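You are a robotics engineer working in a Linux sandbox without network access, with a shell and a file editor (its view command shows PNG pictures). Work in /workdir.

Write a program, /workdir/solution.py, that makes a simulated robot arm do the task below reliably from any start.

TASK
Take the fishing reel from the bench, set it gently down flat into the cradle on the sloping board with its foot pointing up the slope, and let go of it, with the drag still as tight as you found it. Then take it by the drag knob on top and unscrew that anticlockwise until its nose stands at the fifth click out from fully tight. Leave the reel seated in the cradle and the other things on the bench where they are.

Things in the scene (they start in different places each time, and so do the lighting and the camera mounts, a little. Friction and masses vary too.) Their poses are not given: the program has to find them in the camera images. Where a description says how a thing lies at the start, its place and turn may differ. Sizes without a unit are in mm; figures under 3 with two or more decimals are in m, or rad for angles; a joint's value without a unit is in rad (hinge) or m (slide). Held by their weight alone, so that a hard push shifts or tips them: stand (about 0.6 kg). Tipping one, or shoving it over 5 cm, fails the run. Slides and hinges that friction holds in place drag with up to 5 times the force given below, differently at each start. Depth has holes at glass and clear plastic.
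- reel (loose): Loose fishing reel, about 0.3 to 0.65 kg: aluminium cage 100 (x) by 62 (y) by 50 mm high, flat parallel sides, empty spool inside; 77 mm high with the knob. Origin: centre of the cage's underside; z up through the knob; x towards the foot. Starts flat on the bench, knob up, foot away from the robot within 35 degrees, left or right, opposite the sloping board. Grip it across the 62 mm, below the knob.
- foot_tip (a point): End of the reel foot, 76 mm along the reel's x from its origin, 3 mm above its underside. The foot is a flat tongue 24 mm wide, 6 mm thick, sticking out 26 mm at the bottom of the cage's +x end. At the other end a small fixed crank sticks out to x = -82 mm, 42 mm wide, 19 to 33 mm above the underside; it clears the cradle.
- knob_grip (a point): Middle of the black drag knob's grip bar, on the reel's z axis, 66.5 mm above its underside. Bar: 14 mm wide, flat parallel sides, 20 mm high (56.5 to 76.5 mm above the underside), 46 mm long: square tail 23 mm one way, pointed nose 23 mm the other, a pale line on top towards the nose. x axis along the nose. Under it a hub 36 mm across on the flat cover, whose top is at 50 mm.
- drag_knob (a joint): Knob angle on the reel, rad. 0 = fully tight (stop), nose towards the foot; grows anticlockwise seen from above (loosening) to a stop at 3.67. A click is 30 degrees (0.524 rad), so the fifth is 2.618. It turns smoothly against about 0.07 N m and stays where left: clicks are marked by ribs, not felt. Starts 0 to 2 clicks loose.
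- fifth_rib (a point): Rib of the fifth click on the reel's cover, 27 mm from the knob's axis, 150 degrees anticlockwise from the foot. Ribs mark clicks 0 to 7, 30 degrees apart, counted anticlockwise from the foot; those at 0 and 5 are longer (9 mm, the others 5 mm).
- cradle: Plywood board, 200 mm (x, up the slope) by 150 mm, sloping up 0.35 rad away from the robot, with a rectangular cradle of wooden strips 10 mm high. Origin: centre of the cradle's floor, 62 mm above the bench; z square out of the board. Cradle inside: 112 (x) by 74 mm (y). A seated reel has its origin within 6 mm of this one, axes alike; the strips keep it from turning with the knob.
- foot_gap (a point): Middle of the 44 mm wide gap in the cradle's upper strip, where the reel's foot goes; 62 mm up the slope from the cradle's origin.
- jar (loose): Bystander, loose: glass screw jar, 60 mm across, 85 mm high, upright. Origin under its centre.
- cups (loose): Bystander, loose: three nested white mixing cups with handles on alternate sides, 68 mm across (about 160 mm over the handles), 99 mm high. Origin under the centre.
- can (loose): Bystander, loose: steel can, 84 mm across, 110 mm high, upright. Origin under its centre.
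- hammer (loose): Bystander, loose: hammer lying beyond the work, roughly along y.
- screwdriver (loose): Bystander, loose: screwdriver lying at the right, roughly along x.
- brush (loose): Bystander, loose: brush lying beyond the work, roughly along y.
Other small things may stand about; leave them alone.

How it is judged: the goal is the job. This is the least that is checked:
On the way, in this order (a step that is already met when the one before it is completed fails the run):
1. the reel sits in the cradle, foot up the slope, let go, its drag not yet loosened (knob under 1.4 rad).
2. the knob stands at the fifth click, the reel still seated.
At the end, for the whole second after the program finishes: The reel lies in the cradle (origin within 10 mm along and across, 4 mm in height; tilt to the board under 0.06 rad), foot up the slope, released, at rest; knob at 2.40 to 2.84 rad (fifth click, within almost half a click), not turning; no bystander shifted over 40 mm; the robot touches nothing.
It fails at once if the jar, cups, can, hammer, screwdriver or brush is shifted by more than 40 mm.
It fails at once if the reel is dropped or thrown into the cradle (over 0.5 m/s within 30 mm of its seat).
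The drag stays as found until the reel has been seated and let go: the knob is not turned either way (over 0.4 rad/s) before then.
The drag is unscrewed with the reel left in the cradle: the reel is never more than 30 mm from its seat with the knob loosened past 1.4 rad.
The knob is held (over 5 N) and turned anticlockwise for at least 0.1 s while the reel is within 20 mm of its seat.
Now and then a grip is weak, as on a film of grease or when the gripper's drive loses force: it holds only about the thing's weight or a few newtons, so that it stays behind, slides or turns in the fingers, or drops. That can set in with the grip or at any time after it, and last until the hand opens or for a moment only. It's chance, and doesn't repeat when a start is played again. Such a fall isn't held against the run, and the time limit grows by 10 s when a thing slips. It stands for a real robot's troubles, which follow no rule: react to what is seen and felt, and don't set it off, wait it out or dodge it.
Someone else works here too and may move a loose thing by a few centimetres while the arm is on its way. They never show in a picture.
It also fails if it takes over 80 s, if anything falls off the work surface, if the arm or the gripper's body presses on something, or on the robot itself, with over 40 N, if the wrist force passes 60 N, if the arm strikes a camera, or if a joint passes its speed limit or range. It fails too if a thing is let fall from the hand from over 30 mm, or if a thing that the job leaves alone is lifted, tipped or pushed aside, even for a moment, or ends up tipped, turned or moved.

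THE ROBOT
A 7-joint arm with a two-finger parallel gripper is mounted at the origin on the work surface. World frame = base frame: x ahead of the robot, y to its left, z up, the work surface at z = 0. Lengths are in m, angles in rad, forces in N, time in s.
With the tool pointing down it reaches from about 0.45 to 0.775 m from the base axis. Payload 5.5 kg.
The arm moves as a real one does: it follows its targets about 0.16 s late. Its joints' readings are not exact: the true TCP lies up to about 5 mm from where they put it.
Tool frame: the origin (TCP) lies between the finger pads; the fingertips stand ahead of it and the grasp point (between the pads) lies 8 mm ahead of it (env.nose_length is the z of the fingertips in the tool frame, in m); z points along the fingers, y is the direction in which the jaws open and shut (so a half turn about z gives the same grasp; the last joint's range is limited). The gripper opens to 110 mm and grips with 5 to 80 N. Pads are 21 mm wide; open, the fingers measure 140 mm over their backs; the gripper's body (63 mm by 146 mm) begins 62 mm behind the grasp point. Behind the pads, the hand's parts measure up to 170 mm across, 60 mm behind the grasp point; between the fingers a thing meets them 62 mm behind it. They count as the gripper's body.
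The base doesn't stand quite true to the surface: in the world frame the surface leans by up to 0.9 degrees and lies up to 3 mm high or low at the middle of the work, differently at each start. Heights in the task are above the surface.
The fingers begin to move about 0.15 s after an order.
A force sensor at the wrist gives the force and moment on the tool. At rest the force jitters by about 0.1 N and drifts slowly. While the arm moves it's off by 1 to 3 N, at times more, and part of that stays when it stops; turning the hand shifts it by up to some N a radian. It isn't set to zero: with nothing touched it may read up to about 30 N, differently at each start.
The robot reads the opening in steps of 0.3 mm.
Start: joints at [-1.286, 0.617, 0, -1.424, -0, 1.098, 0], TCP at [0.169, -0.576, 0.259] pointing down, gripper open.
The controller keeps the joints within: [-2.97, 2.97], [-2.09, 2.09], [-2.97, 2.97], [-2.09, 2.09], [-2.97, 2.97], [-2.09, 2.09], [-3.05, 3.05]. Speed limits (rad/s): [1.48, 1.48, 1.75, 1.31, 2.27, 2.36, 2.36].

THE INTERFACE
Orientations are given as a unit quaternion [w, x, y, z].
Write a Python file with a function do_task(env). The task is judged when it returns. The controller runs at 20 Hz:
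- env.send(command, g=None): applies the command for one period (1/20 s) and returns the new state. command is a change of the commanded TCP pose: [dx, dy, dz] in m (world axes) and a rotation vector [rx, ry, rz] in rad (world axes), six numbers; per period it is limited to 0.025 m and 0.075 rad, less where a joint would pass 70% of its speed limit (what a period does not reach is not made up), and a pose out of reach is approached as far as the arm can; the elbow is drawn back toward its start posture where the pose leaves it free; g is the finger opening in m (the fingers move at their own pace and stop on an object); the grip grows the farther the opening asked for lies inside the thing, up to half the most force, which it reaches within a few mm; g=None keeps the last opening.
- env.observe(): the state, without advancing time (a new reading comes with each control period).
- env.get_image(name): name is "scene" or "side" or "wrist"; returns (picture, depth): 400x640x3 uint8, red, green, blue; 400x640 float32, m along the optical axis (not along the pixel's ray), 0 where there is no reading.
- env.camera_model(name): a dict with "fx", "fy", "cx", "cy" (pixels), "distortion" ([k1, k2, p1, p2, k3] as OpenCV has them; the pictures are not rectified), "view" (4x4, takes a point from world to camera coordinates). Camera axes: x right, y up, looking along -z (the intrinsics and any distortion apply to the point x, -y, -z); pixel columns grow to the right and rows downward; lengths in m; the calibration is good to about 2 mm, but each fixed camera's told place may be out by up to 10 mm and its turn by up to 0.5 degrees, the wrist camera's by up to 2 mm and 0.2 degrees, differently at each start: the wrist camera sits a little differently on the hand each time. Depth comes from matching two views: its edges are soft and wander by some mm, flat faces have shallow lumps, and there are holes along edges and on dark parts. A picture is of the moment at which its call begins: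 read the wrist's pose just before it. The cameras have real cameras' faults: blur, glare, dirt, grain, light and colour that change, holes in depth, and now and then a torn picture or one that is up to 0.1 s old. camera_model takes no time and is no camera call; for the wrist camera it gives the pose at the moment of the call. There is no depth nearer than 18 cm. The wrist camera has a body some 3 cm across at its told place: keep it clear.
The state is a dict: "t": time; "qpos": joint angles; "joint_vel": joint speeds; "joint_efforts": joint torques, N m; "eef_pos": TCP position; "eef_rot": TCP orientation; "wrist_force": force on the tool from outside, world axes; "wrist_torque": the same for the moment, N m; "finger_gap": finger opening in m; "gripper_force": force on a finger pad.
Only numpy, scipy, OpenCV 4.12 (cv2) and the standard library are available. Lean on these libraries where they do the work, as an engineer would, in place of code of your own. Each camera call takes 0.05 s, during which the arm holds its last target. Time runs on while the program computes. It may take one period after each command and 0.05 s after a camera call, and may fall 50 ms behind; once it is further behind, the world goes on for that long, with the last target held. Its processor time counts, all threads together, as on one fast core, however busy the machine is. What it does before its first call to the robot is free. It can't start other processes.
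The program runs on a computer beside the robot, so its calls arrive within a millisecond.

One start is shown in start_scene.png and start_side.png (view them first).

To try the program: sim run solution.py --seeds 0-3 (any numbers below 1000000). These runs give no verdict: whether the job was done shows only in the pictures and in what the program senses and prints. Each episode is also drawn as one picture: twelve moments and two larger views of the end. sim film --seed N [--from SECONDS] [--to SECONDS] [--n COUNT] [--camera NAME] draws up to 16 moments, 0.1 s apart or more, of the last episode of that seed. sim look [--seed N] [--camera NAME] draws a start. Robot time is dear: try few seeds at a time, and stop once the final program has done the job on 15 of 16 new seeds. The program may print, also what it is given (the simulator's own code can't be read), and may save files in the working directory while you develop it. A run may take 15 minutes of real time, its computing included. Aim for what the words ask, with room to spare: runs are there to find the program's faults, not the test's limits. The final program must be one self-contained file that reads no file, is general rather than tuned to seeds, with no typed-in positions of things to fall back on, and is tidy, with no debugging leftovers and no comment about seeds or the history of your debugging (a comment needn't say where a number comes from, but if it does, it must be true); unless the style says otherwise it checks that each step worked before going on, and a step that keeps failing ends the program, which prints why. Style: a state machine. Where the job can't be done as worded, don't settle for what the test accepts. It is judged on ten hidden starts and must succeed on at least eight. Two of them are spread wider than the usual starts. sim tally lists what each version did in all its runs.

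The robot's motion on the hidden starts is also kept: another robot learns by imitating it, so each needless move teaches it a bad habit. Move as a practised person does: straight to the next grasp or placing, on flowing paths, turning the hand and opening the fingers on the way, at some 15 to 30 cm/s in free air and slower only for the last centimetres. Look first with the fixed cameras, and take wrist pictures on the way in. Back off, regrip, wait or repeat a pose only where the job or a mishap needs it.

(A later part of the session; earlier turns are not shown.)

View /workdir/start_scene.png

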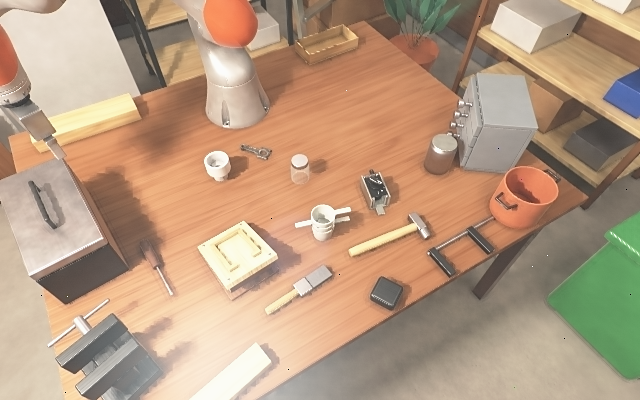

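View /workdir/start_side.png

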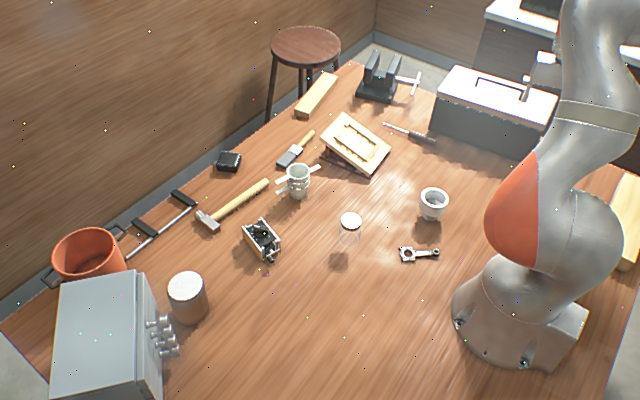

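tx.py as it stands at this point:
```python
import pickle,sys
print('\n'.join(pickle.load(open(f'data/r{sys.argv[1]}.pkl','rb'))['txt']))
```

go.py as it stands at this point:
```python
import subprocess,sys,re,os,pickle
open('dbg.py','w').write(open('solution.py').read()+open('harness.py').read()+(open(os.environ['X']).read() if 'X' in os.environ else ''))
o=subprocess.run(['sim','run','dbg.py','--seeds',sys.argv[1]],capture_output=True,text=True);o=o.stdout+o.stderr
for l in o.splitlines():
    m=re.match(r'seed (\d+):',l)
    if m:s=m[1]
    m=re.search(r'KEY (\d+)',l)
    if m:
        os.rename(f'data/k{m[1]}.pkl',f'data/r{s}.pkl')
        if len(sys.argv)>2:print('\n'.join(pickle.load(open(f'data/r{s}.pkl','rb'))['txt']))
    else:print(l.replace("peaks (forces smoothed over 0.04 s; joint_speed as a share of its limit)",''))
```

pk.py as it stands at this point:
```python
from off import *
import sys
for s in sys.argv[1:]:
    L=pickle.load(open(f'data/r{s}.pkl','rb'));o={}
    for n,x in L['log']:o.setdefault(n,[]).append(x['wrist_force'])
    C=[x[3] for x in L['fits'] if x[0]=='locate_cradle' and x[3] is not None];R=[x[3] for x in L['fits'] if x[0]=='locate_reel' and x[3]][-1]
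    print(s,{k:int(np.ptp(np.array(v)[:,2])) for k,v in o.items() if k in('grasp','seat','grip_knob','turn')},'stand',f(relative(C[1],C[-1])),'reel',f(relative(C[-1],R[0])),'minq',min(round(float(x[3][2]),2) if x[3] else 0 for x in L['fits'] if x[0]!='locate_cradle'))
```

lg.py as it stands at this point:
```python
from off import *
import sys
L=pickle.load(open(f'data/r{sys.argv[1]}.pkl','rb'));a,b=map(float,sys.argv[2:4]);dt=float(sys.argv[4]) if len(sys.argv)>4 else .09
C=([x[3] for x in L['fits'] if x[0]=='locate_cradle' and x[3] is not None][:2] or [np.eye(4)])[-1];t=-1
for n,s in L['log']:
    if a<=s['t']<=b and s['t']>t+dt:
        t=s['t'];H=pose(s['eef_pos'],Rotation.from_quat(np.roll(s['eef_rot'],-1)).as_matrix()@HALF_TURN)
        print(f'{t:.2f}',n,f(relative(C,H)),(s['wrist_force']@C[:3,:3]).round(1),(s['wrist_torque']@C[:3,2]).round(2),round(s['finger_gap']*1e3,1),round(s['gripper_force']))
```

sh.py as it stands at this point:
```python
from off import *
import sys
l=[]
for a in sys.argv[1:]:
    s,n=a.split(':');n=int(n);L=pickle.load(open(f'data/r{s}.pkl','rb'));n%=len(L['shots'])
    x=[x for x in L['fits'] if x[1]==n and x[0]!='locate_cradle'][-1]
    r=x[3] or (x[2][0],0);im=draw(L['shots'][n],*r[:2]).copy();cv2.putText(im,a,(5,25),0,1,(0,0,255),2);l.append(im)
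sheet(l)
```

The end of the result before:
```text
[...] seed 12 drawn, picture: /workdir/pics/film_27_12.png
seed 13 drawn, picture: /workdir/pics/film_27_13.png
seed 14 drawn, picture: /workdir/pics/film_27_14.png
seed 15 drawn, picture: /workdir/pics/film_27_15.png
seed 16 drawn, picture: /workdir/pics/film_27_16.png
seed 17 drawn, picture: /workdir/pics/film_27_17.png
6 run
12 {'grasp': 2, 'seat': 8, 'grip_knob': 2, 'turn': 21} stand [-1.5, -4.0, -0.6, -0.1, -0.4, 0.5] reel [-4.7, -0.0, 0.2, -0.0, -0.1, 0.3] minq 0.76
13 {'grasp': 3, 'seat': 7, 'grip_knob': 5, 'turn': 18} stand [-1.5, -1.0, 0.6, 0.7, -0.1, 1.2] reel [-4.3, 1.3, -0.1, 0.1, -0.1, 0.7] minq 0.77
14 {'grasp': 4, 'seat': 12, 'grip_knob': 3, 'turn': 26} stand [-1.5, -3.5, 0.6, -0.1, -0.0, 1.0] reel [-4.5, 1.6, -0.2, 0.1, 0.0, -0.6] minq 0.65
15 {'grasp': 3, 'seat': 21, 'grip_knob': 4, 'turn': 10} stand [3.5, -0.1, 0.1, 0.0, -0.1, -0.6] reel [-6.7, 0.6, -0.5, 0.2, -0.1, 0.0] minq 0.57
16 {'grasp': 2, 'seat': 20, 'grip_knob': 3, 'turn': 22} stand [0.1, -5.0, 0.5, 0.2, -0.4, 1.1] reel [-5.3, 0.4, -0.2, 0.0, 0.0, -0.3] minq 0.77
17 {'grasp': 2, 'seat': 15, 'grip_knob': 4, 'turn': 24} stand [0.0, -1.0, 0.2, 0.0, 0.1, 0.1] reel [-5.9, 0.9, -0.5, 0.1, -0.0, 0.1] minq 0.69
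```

```bash
cd /workdir; python3 tx.py 17 | grep -v '^ '; cat > inj.py <<'E'

_do2=do_task
class _Env:
    def __init__(s,e):s.e=e;s.on=None;s.over=False;s.t0={};s.camera_model=e.camera_model;s.get_image=e.get_image
    def fake(s,x):
        if FAKE and s.on is not None and not s.over:x=dict(x,gripper_force=40.)
        return x
    def observe(s):return s.fake(s.e.observe())
    def send(s,c,g):
        t=s.e.observe()['t'];s.t0.setdefault(_L['st'],t)
        if s.on is None and ST in s.t0 and t>=s.t0[ST]+DELAY:s.on=t;print('INJECT',t)
        if s.on is not None and not s.over:
            if g>G+.003 or t>s.on+DUR:s.over=True
            else:g=G
        return s.fake(s.e.send(c,g))
def do_task(env):_do2(_Env(env))
E
t(){ (cat inj.py; echo "ST,DELAY,G,DUR,FAKE=$2") > x.py; X=x.py python3 go.py $1; }
t 12 "'lift',0,.0625,9,1"; t 13 "'carry',.35,.064,.3,0"; t 14 "'turn',.8,.02,9,0"; t 16 "'seat',.35,.064,.3,0"; t 15 "'carry',1.0,.0622,.04,0"
```

```text
0.00 survey q=[-1.29  0.62 -0.   -1.42  0.    1.1   0.  ] F=[ 7.7  1.  -2.7]
0.05 approach q=[-1.29  0.62  0.   -1.42 -0.    1.1  -0.  ] F=[ 7.8  1.  -2.6] [619.0, 211.0, 0.0, -0.0, 0.0, -34.4] [451.0, -272.0, 62.0, 2.0, -20.0, 5.7]
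4.31 grasp q=[ 0.24  0.81  0.13 -1.27 -0.11  1.07  0.97] F=[ 6.2  0.6 -2.2] [0.0, 0.0, 41.0, -0.0, 0.0, 0.0] 0.09
5.96 lift q=[ 0.28  1.02  0.08 -1.28 -0.08  0.83  0.85] F=[ 5.6 -0.6 -1.3]
6.66 carry q=[ 0.29  0.94  0.07 -1.29 -0.06  0.9   0.83] F=[ 5.8 -0.4 -8.9]
9.36 seat q=[-1.04  0.46  0.37 -2.04  0.23  0.43 -1.01] F=[ 6.  -1.4 -9.3]
12.81 grip_knob q=[-1.04  0.65  0.4  -2.04  0.24  0.22 -1.04] F=[ 6.1 -1.4 -3.3] [-2.6, 0.1, -0.6, 0.0, 0.0, -0.0]
16.46 turn q=[-0.54  0.54 -0.22 -2.06  0.92  0.47  1.54] F=[13.2 -0.  -4.9]
19.11 inspect q=[-1.09  0.57  0.44 -2.06  0.09  0.31 -0.35] F=[14.5  0.6 15. ]
seed 12: ran (18.31 s, 0.06 s of it while the program computed)
  : {'wrist_N': 19.69, 'joint_speed': 0.49}
  printed:
    INJECT 3.95
      4.2 s  the reel slips as it is lifted
     16.9 s  done: the reel is seated and its knob stands at 2.58 rad
seed 12 drawn, picture: /workdir/pics/film_28_12.png
1 run
seed 13: ran (21.3 s, 0.1 s of it while the program computed)
  : {'wrist_N': 20.66, 'joint_speed': 0.59}; upsets: ['reel was moved 32 mm at 1.8 s']
  printed:
    INJECT 5.5
      6.1 s  the reel has slipped out of the hand
     19.9 s  done: the reel is seated and its knob stands at 2.61 rad
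seed 13 drawn, picture: /workdir/pics/film_29_13.png
1 run
seed 14: ran (17.7 s)
  : {'wrist_N': 20.1, 'joint_speed': 0.54}
  printed:
    INJECT 12.3
     12.5 s  the knob slips or jams in the fingers
     16.4 s  done: the reel is seated and its knob stands at 2.62 rad
seed 14 drawn, picture: /workdir/pics/film_30_14.png
1 run
seed 16: ran (22.47 s, 0.12 s of it while the program computed)
  : {'wrist_N': 48.82, 'joint_speed': 0.59}; upsets: ['reel was moved 20 mm at 1.7 s']
  printed:
    INJECT 8.0
      8.8 s  the reel may not have reached its seat
     10.1 s  the reel is not seated
     21.1 s  done: the reel is seated and its knob stands at 2.60 rad
seed 16 drawn, picture: /workdir/pics/film_31_16.png
1 run
seed 15: ran (18.6 s)
  : {'wrist_N': 19.63, 'joint_speed': 0.54}
  printed:
    INJECT 7.7
     17.2 s  done: the reel is seated and its knob stands at 2.58 rad
seed 15 drawn, picture: /workdir/pics/film_32_15.png
1 run
```

```bash
cd /workdir; python3 tx.py 16 | sed -n 15,52p; python3 pk.py 16; python3 lg.py 16 7.9 9 .04;python3 lg.py 16 11 13 .09; python3 tx.py 15 | grep hand; python3 tx.py 17 | grep hand; sim film --seed 16 --from 8 --to 15 --n 12 --camera side
```

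```text
   7.35 #10 track_reel ('hand', [-0.8, 1.6, -42.1, 0.0, 0.9, -0.3], 0.84, 0.81) 5ms
   7.45 #10 locate_cradle [450.2, 343.0, 66.1, 4.2, -19.2, 11.7] 42ms
   7.55 #11 track_reel ('hand', [-0.8, 1.6, -42.3, 0.0, 0.8, -0.3], 0.84, 0.83) 5ms
   7.65 #11 locate_cradle [450.5, 342.1, 65.7, 4.2, -19.4, 12.3] 45ms
7.65 seat q=[ 0.74  0.5   0.   -1.96 -0.44  0.42  0.92] F=[7.6 3.8 1. ]
   7.95 #12 track_reel ('hand', [-0.7, 1.6, -42.3, 0.0, 0.8, -0.4], 0.84, 0.87) 5ms
   8.20 #13 track_reel ('hand', [-4.4, 1.8, -41.9, 0.0, 4.1, -0.7], 0.84, 0.68) 33ms
8.80 inspect q=[ 0.84  0.64 -0.12 -1.94 -0.45  0.27  0.96] F=[8.4 3.7 5.6]
   10.00 #14 locate_reel ('crad', [-47.3, 0.6, 8.1, -0.0, 6.8, -0.7], 0.85, 0.92) 67ms
   10.00 #14 locate_cradle [451.4, 343.3, 65.6, 4.2, -19.5, 11.5] 42ms
   10.05 #15 locate_reel ('crad', [-48.2, -1.1, 8.7, -0.0, 6.9, 0.1], 0.86, 0.95) 58ms
   10.05 #15 locate_cradle [451.4, 343.3, 65.6, 4.2, -19.5, 12.1] 43ms
   10.10 #16 locate_reel ('crad', [-48.2, -0.5, 8.8, 0.1, 6.8, -0.5], 0.85, 0.94) 42ms
   10.10 #16 locate_cradle [451.4, 343.3, 65.6, 4.2, -19.5, 12.1] 42ms
10.10 approach q=[ 0.85  0.35 -0.06 -2.   -0.37  0.51  0.87] F=[8.3 3.9 5.3] [404.3, 332.6, 57.4, 2.8, -12.8, 11.6] [451.4, 343.3, 65.6, 4.2, -19.5, 12.1]
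   10.30 #17 locate_reel ('crad', [-48.2, -0.6, 8.7, 0.1, 6.8, -0.6], 0.86, 0.96) 44ms
   10.50 #18 locate_reel ('crad', [-48.2, -0.6, 8.7, 0.0, 6.8, -0.4], 0.84, 0.91) 49ms
10.55 grasp q=[ 0.83  0.37 -0.04 -1.99 -0.33  0.53  0.84] F=[7.9 3.3 5.6] [0.0, 0.0, 41.0, -0.0, 0.0, 0.0] 0.09
   10.90 #19 track_reel ('crad', [-49.3, -1.0, 7.0, -0.3, 7.1, -0.4], 0.86, 0.99) 10ms
   11.15 #20 track_reel ('w', [404.4, 332.2, 52.5, 2.2, -12.2, 11.5], 0.86, 0.93) 6ms
   12.10 #21 track_reel ('crad', [-48.5, 1.1, 8.8, 0.0, 6.8, -0.4], 0.84, 0.77) 20ms
12.10 lift q=[ 0.79  0.65 -0.05 -1.94 -0.26  0.36  0.79] F=[7.  2.8 6.1]
   12.40 #22 track_reel ('hand', [-1.1, 1.6, -41.9, -0.0, 0.8, 0.1], 0.84, 0.88) 4ms
   12.80 #23 track_reel ('hand', [-1.4, 1.6, -41.4, 0.0, 1.0, 0.4], 0.84, 0.86) 7ms
12.80 carry q=[ 0.79  0.55 -0.04 -1.94 -0.24  0.46  0.76] F=[ 8.2  3.7 -0.2]
   13.15 #24 track_reel ('hand', [-1.3, 1.6, -41.8, 0.0, 1.0, 0.3], 0.84, 0.85) 8ms
   13.25 #24 locate_cradle [451.4, 343.3, 65.5, 4.3, -19.4, 12.4] 47ms
   13.35 #25 track_reel ('hand', [-1.3, 1.6, -41.7, 0.0, 0.9, 0.2], 0.84, 0.85) 9ms
   13.45 #25 locate_cradle [451.4, 343.3, 65.6, 4.2, -19.3, 12.4] 47ms
13.45 seat q=[ 0.87  0.47 -0.12 -1.97 -0.31  0.43  0.83] F=[8.1 3.6 1.5]
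   13.85 #26 track_reel ('hand', [-1.3, 1.6, -41.6, 0.0, 1.0, 0.3], 0.84, 0.85) 8ms
   14.15 #27 track_reel ('hand', [-1.2, 1.6, -42.0, -0.0, 0.8, 0.1], 0.84, 0.92) 6ms
16.15 grip_knob q=[ 0.87  0.68 -0.16 -1.91 -0.28  0.27  0.8 ] F=[8.1 3.7 5.5] [-2.7, -0.1, -0.5, -0.0, 0.0, 0.0]
   17.45 #28 track_reel ('crad', [-6.9, -2.5, -1.8, -0.3, 0.3, 0.1], 0.83, 0.87) 8ms
17.95 turn q=[ 0.75  0.57  0.01 -1.96 -0.53  0.36  0.18] F=[6.  7.1 5.3]
   19.00 #29 track_reel ('crad', [-6.1, -4.4, -1.8, -0.3, 0.3, 0.4], 1.83, 0.89) 8ms
   19.50 #30 track_reel ('crad', [-5.5, -5.0, -1.8, -0.3, 0.3, -0.0], 2.38, 0.87) 6ms
   19.90 #31 track_reel ('crad', [-5.2, -5.0, -1.8, -0.3, 0.3, 0.1], 2.6, 0.78) 20ms
16 {'grasp': 3, 'seat': 59, 'grip_knob': 3, 'turn': 24} stand [1.1, -5.0, -0.1, 0.1, -0.6, 0.9] reel [-5.0, 1.0, -0.2, 0.0, -0.1, -0.2] minq 0.68
7.90 seat [-0.3, -4.2, 91.5, -0.1, -0.2, 0.7] [ 8.6  2.1 -1.8] -0.21 61.8 40
7.95 seat [-1.5, -3.6, 86.2, -0.1, -0.2, 0.8] [ 8.   1.6 -1.8] -0.19 61.8 40
8.05 seat [-2.7, -3.0, 76.7, -0.1, -0.2, 0.9] [ 8.3  1.5 -3.1] -0.17 61.8 40
8.10 seat [-2.9, -2.9, 73.2, -0.1, -0.2, 0.9] [ 8.4  1.7 -2.1] -0.19 61.8 40
8.15 seat [-3.0, -2.7, 69.3, -0.0, -0.2, 1.0] [ 8.2  1.9 -0.7] -0.19 61.8 40
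8.20 seat [-2.9, -2.7, 65.1, -0.0, -0.2, 1.0] [10.6  1.4  2.3] -0.2 63.1 0
8.30 seat [-2.9, -2.7, 58.3, -0.0, -0.2, 1.0] [9.9 1.5 1.2] -0.17 63.8 0
8.35 seat [-2.9, -2.7, 56.3, -0.0, -0.3, 1.0] [9.9 1.6 1.5] -0.18 64.1 0
8.40 seat [-2.8, -2.7, 54.9, -0.0, -0.5, 1.0] [9.9 2.  2.3] -0.18 64.1 0
8.45 seat [-2.8, -2.7, 53.8, -0.0, -0.7, 1.0] [9.7 2.1 1.8] -0.17 64.1 0
8.50 seat [-2.6, -2.7, 52.9, -0.0, -1.0, 1.0] [9.8 2.2 1.9] -0.18 64.1 0
8.55 seat [-2.5, -2.7, 52.1, -0.0, -1.3, 1.0] [ 8.9 -0.3 39.6] -0.14 61.8 40
8.60 seat [-2.0, -2.5, 51.6, 0.0, -1.6, 1.1] [10.9 -2.  59.3] -0.26 61.8 40
8.65 seat [-1.8, -2.4, 51.6, 0.0, -1.7, 1.1] [11.2 -1.7 45.1] -0.3 61.8 40
8.70 seat [-1.9, -2.4, 51.8, 0.0, -1.6, 1.1] [14.   0.3 21.8] -0.27 61.8 40
8.75 seat [-2.2, -2.6, 51.9, -0.0, -1.5, 1.1] [9.9 1.7 2. ] -0.18 66.4 0
8.80 seat [-2.4, -2.7, 51.9, -0.0, -1.4, 1.1] [10.3  2.   2.2] -0.19 72.9 0
8.85 inspect [-2.5, -2.7, 52.0, -0.0, -1.3, 1.0] [10.4  2.1  2.2] -0.19 76.2 0
8.90 inspect [-2.5, -2.8, 52.0, -0.0, -1.3, 1.0] [10.2  1.5  2.1] -0.2 77.5 0
8.95 inspect [-2.5, -2.7, 52.1, -0.0, -1.3, 1.0] [10.5  2.   2.3] -0.18 77.8 0
9.00 inspect [-2.5, -2.7, 52.1, -0.0, -1.3, 1.0] [10.4  2.1  2.1] -0.2 79.5 0
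11.00 grasp [-32.9, -0.7, 122.7, -0.1, 6.1, 0.0] [9.5 1.8 0.2] -0.19 89.9 0
11.10 grasp [-34.4, -0.6, 111.9, -0.1, 6.2, -0.0] [9.6 1.1 2. ] -0.18 89.9 0
11.25 grasp [-36.9, -0.7, 92.8, -0.1, 6.3, -0.0] [9.1 2.1 1.2] -0.2 89.9 0
11.35 grasp [-38.2, -0.7, 82.1, -0.1, 6.3, -0.0] [9.5 2.6 1.4] -0.18 89.9 0
11.45 grasp [-39.8, -0.7, 69.2, -0.1, 6.4, -0.0] [9.8 2.1 0.1] -0.18 89.9 0
11.55 grasp [-41.4, -0.8, 58.3, -0.1, 6.5, -0.0] [9.9 1.9 0.3] -0.19 89.9 0
11.65 grasp [-42.2, -0.9, 52.2, -0.1, 6.5, -0.0] [9.1 1.7 0.3] -0.19 89.9 0
11.75 grasp [-42.5, -0.8, 49.7, -0.1, 6.5, -0.0] [9.8 1.7 1.3] -0.17 89.9 0
11.85 grasp [-42.6, -0.8, 48.8, -0.1, 6.5, -0.0] [9.8 1.7 1.4] -0.19 82.4 0
11.95 grasp [-42.6, -0.8, 48.5, -0.1, 6.5, -0.0] [9.9 1.9 1.5] -0.19 72.9 0
12.05 grasp [-42.7, -0.9, 48.4, -0.1, 6.5, -0.0] [8.8 1.3 2.1] -0.18 62.8 0
12.20 lift [-42.7, -0.8, 48.4, -0.1, 6.5, -0.0] [9.  1.4 2.2] -0.18 61.8 40
12.30 lift [-42.3, -0.9, 50.0, -0.1, 6.5, -0.0] [ 7.9  1.9 -3.1] -0.2 61.8 40
12.40 lift [-40.6, -0.9, 54.8, -0.1, 6.5, -0.0] [ 8.1  1.5 -1.7] -0.19 61.8 40
12.50 lift [-38.5, -0.8, 60.2, -0.1, 6.5, -0.0] [ 8.5  1.6 -1.3] -0.18 61.8 40
12.60 lift [-36.8, -0.9, 65.4, -0.1, 6.5, -0.0] [ 6.9  1.7 -3.6] -0.17 61.8 40
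12.70 lift [-33.1, -0.9, 76.0, -0.2, 6.5, -0.0] [ 8.2  1.6 -5. ] -0.19 61.8 40
12.80 lift [-25.9, -0.8, 93.1, -0.2, 5.9, -0.0] [ 8.2  1.9 -3.2] -0.16 61.8 40
12.90 carry [-17.4, -0.9, 110.4, -0.1, 4.2, 0.1] [9.2 3.  0.1] -0.2 61.8 40
13.00 carry [-11.2, -1.1, 122.8, -0.1, 2.7, 0.2] [ 8.1  1.8 -1. ] -0.19 61.8 40
   6.25 #7 track_reel ('hand', [2.1, 3.2, -42.8, 0.0, -2.7, -0.6], 0.99, 0.83) 8ms
   6.65 #8 track_reel ('hand', [2.1, 3.2, -42.4, -0.0, -2.7, -0.7], 0.99, 0.75) 28ms
   8.80 #9 track_reel ('hand', [2.1, 3.4, -42.4, -0.0, -2.1, -0.8], 0.99, 0.64) 31ms
   9.00 #10 track_reel ('hand', [2.2, 3.4, -42.6, 0.0, -2.2, -0.7], 0.99, 0.68) 24ms
   9.50 #11 track_reel ('hand', [2.1, 3.4, -42.4, -0.0, -2.1, -0.8], 0.99, 0.67) 23ms
   9.80 #12 track_reel ('hand', [2.2, 3.5, -42.2, -0.0, -2.1, -1.0], 0.99, 0.65) 31ms
   6.26 #7 track_reel ('hand', [0.2, 1.9, -43.0, -0.0, 0.1, -0.3], 0.02, 0.92) 8ms
   6.66 #8 track_reel ('hand', [0.1, 1.9, -43.0, 0.0, 0.1, -0.3], 0.02, 0.89) 8ms
   9.06 #9 track_reel ('hand', [-1.6, 1.8, -47.9, 0.0, 2.1, -0.0], 0.02, 0.89) 4ms
   9.26 #10 track_reel ('hand', [-1.6, 1.8, -48.2, 0.0, 2.1, 0.1], 0.02, 0.88) 5ms
   9.66 #11 track_reel ('hand', [-1.6, 1.8, -48.3, 0.0, 2.0, 0.1], 0.02, 0.89) 8ms
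   10.51 #12 track_reel ('hand', [-1.3, 1.8, -48.4, 0.0, 1.7, 0.1], 0.02, 0.89) 8ms
picture: /workdir/pics/part_0_16.png
```

View /workdir/pics/part_0_16.png

```bash
cd /workdir; python3 lg.py 17 6.7 9.1 .09; python3 sh.py 17:8 17:9 13:9
```

View /workdir/pics/all.png

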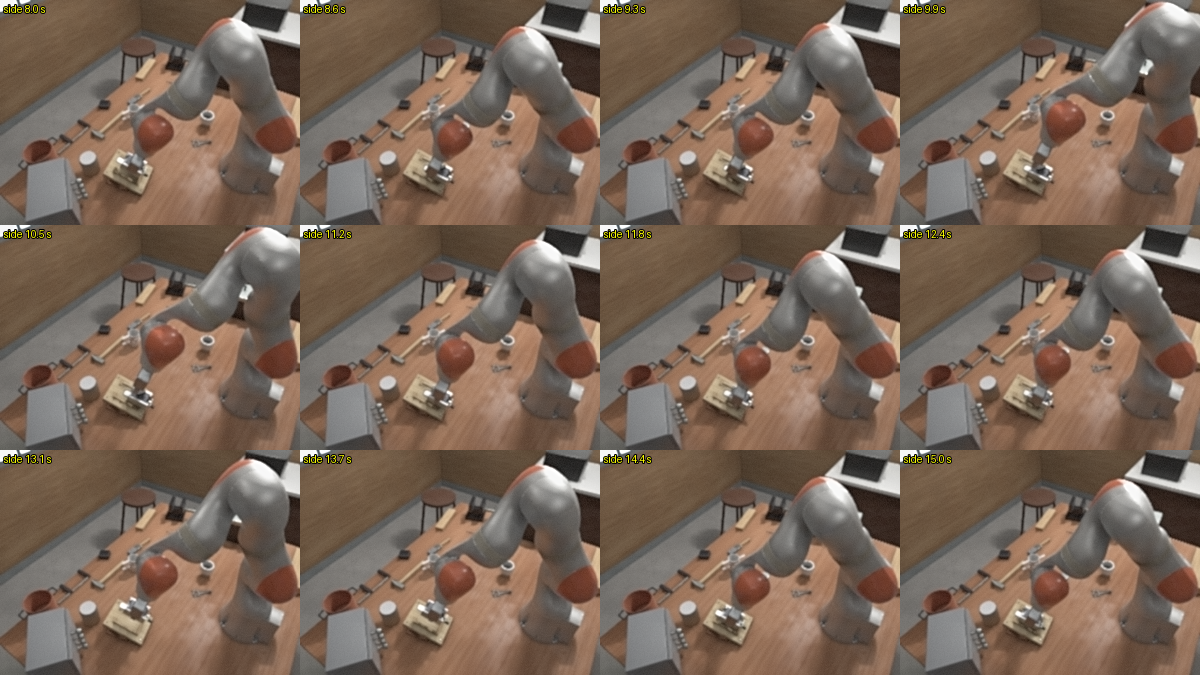

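```text
6.76 carry [215.7, 471.5, -23.3, 0.5, 20.0, -30.9] [ 4.2 -1.4 -7.3] -0.16 61.8 40
6.86 carry [221.5, 471.3, -6.3, 0.5, 20.0, -30.9] [  2.3   0.9 -10. ] -0.15 61.8 40
6.96 carry [226.4, 468.1, 12.0, 0.5, 19.8, -30.6] [ 5.2  1.4 -9.7] -0.17 61.8 40
7.06 carry [227.4, 459.1, 28.2, 0.5, 19.4, -30.0] [ 4.2  1.9 -7.7] -0.2 61.8 40
7.16 carry [223.2, 443.5, 40.2, 0.5, 18.8, -28.9] [ 4.2  1.4 -8.4] -0.2 61.8 40
7.26 carry [214.3, 422.3, 48.1, 0.5, 17.9, -27.4] [ 3.5  0.4 -7.2] -0.14 61.8 40
7.36 carry [203.2, 398.5, 54.2, 0.5, 17.0, -25.8] [ 3.2 -0.4 -9.6] -0.14 61.8 40
7.46 carry [191.4, 374.0, 59.7, 0.5, 16.0, -24.1] [  2.7  -0.  -10. ] -0.14 61.8 40
7.56 carry [179.4, 349.3, 65.0, 0.5, 15.0, -22.4] [  2.5   0.2 -11.4] -0.16 61.8 40
7.66 carry [167.3, 324.6, 70.3, 0.5, 14.0, -20.7] [ 3.8 -1.2 -9.5] -0.17 61.8 40
7.76 carry [155.2, 299.9, 75.6, 0.5, 13.0, -19.0] [  2.4  -1.  -10. ] -0.15 61.8 40
7.86 carry [143.1, 275.2, 80.9, 0.4, 12.0, -17.3] [  3.4  -1.1 -11.8] -0.15 61.8 40
7.96 carry [131.1, 250.5, 86.2, 0.4, 11.0, -15.6] [ 2.  -0.3 -9.8] -0.16 61.8 40
8.06 carry [119.0, 225.8, 91.4, 0.4, 10.0, -13.8] [ 3.2 -1.5 -9.4] -0.16 61.8 40
8.16 carry [106.9, 201.2, 96.7, 0.4, 9.0, -12.1] [  3.4  -1.5 -10.3] -0.16 61.8 40
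8.26 carry [94.8, 176.5, 102.0, 0.4, 7.9, -10.4] [  2.5  -1.4 -10.4] -0.18 61.8 40
8.36 carry [82.8, 151.8, 107.2, 0.4, 6.9, -8.7] [  1.9  -1.7 -10.4] -0.17 61.8 40
8.46 carry [70.7, 127.2, 112.5, 0.4, 5.9, -7.0] [  0.9  -1.4 -10.4] -0.17 61.8 40
8.56 carry [58.6, 102.5, 117.7, 0.4, 4.9, -5.3] [  2.6  -2.1 -10.1] -0.19 61.8 40
8.66 carry [46.6, 77.8, 123.0, 0.4, 3.9, -3.6] [ 1.7 -1.8 -9.4] -0.17 61.8 40
8.76 carry [34.7, 53.6, 128.1, 0.3, 2.9, -1.9] [ 1.  -1.7 -9.9] -0.17 61.8 40
8.86 carry [24.0, 32.0, 132.8, 0.3, 2.1, -0.4] [ 2.2 -2.6 -9.2] -0.16 61.8 40
8.96 carry [15.6, 14.8, 135.7, 0.3, 1.3, 0.8] [ 0.8 -3.9 -8.6] -0.16 61.8 40
9.06 carry [10.2, 4.3, 134.9, 0.2, 0.9, 1.5] [ 2.2 -4.5 -9.3] -0.17 61.8 40
```

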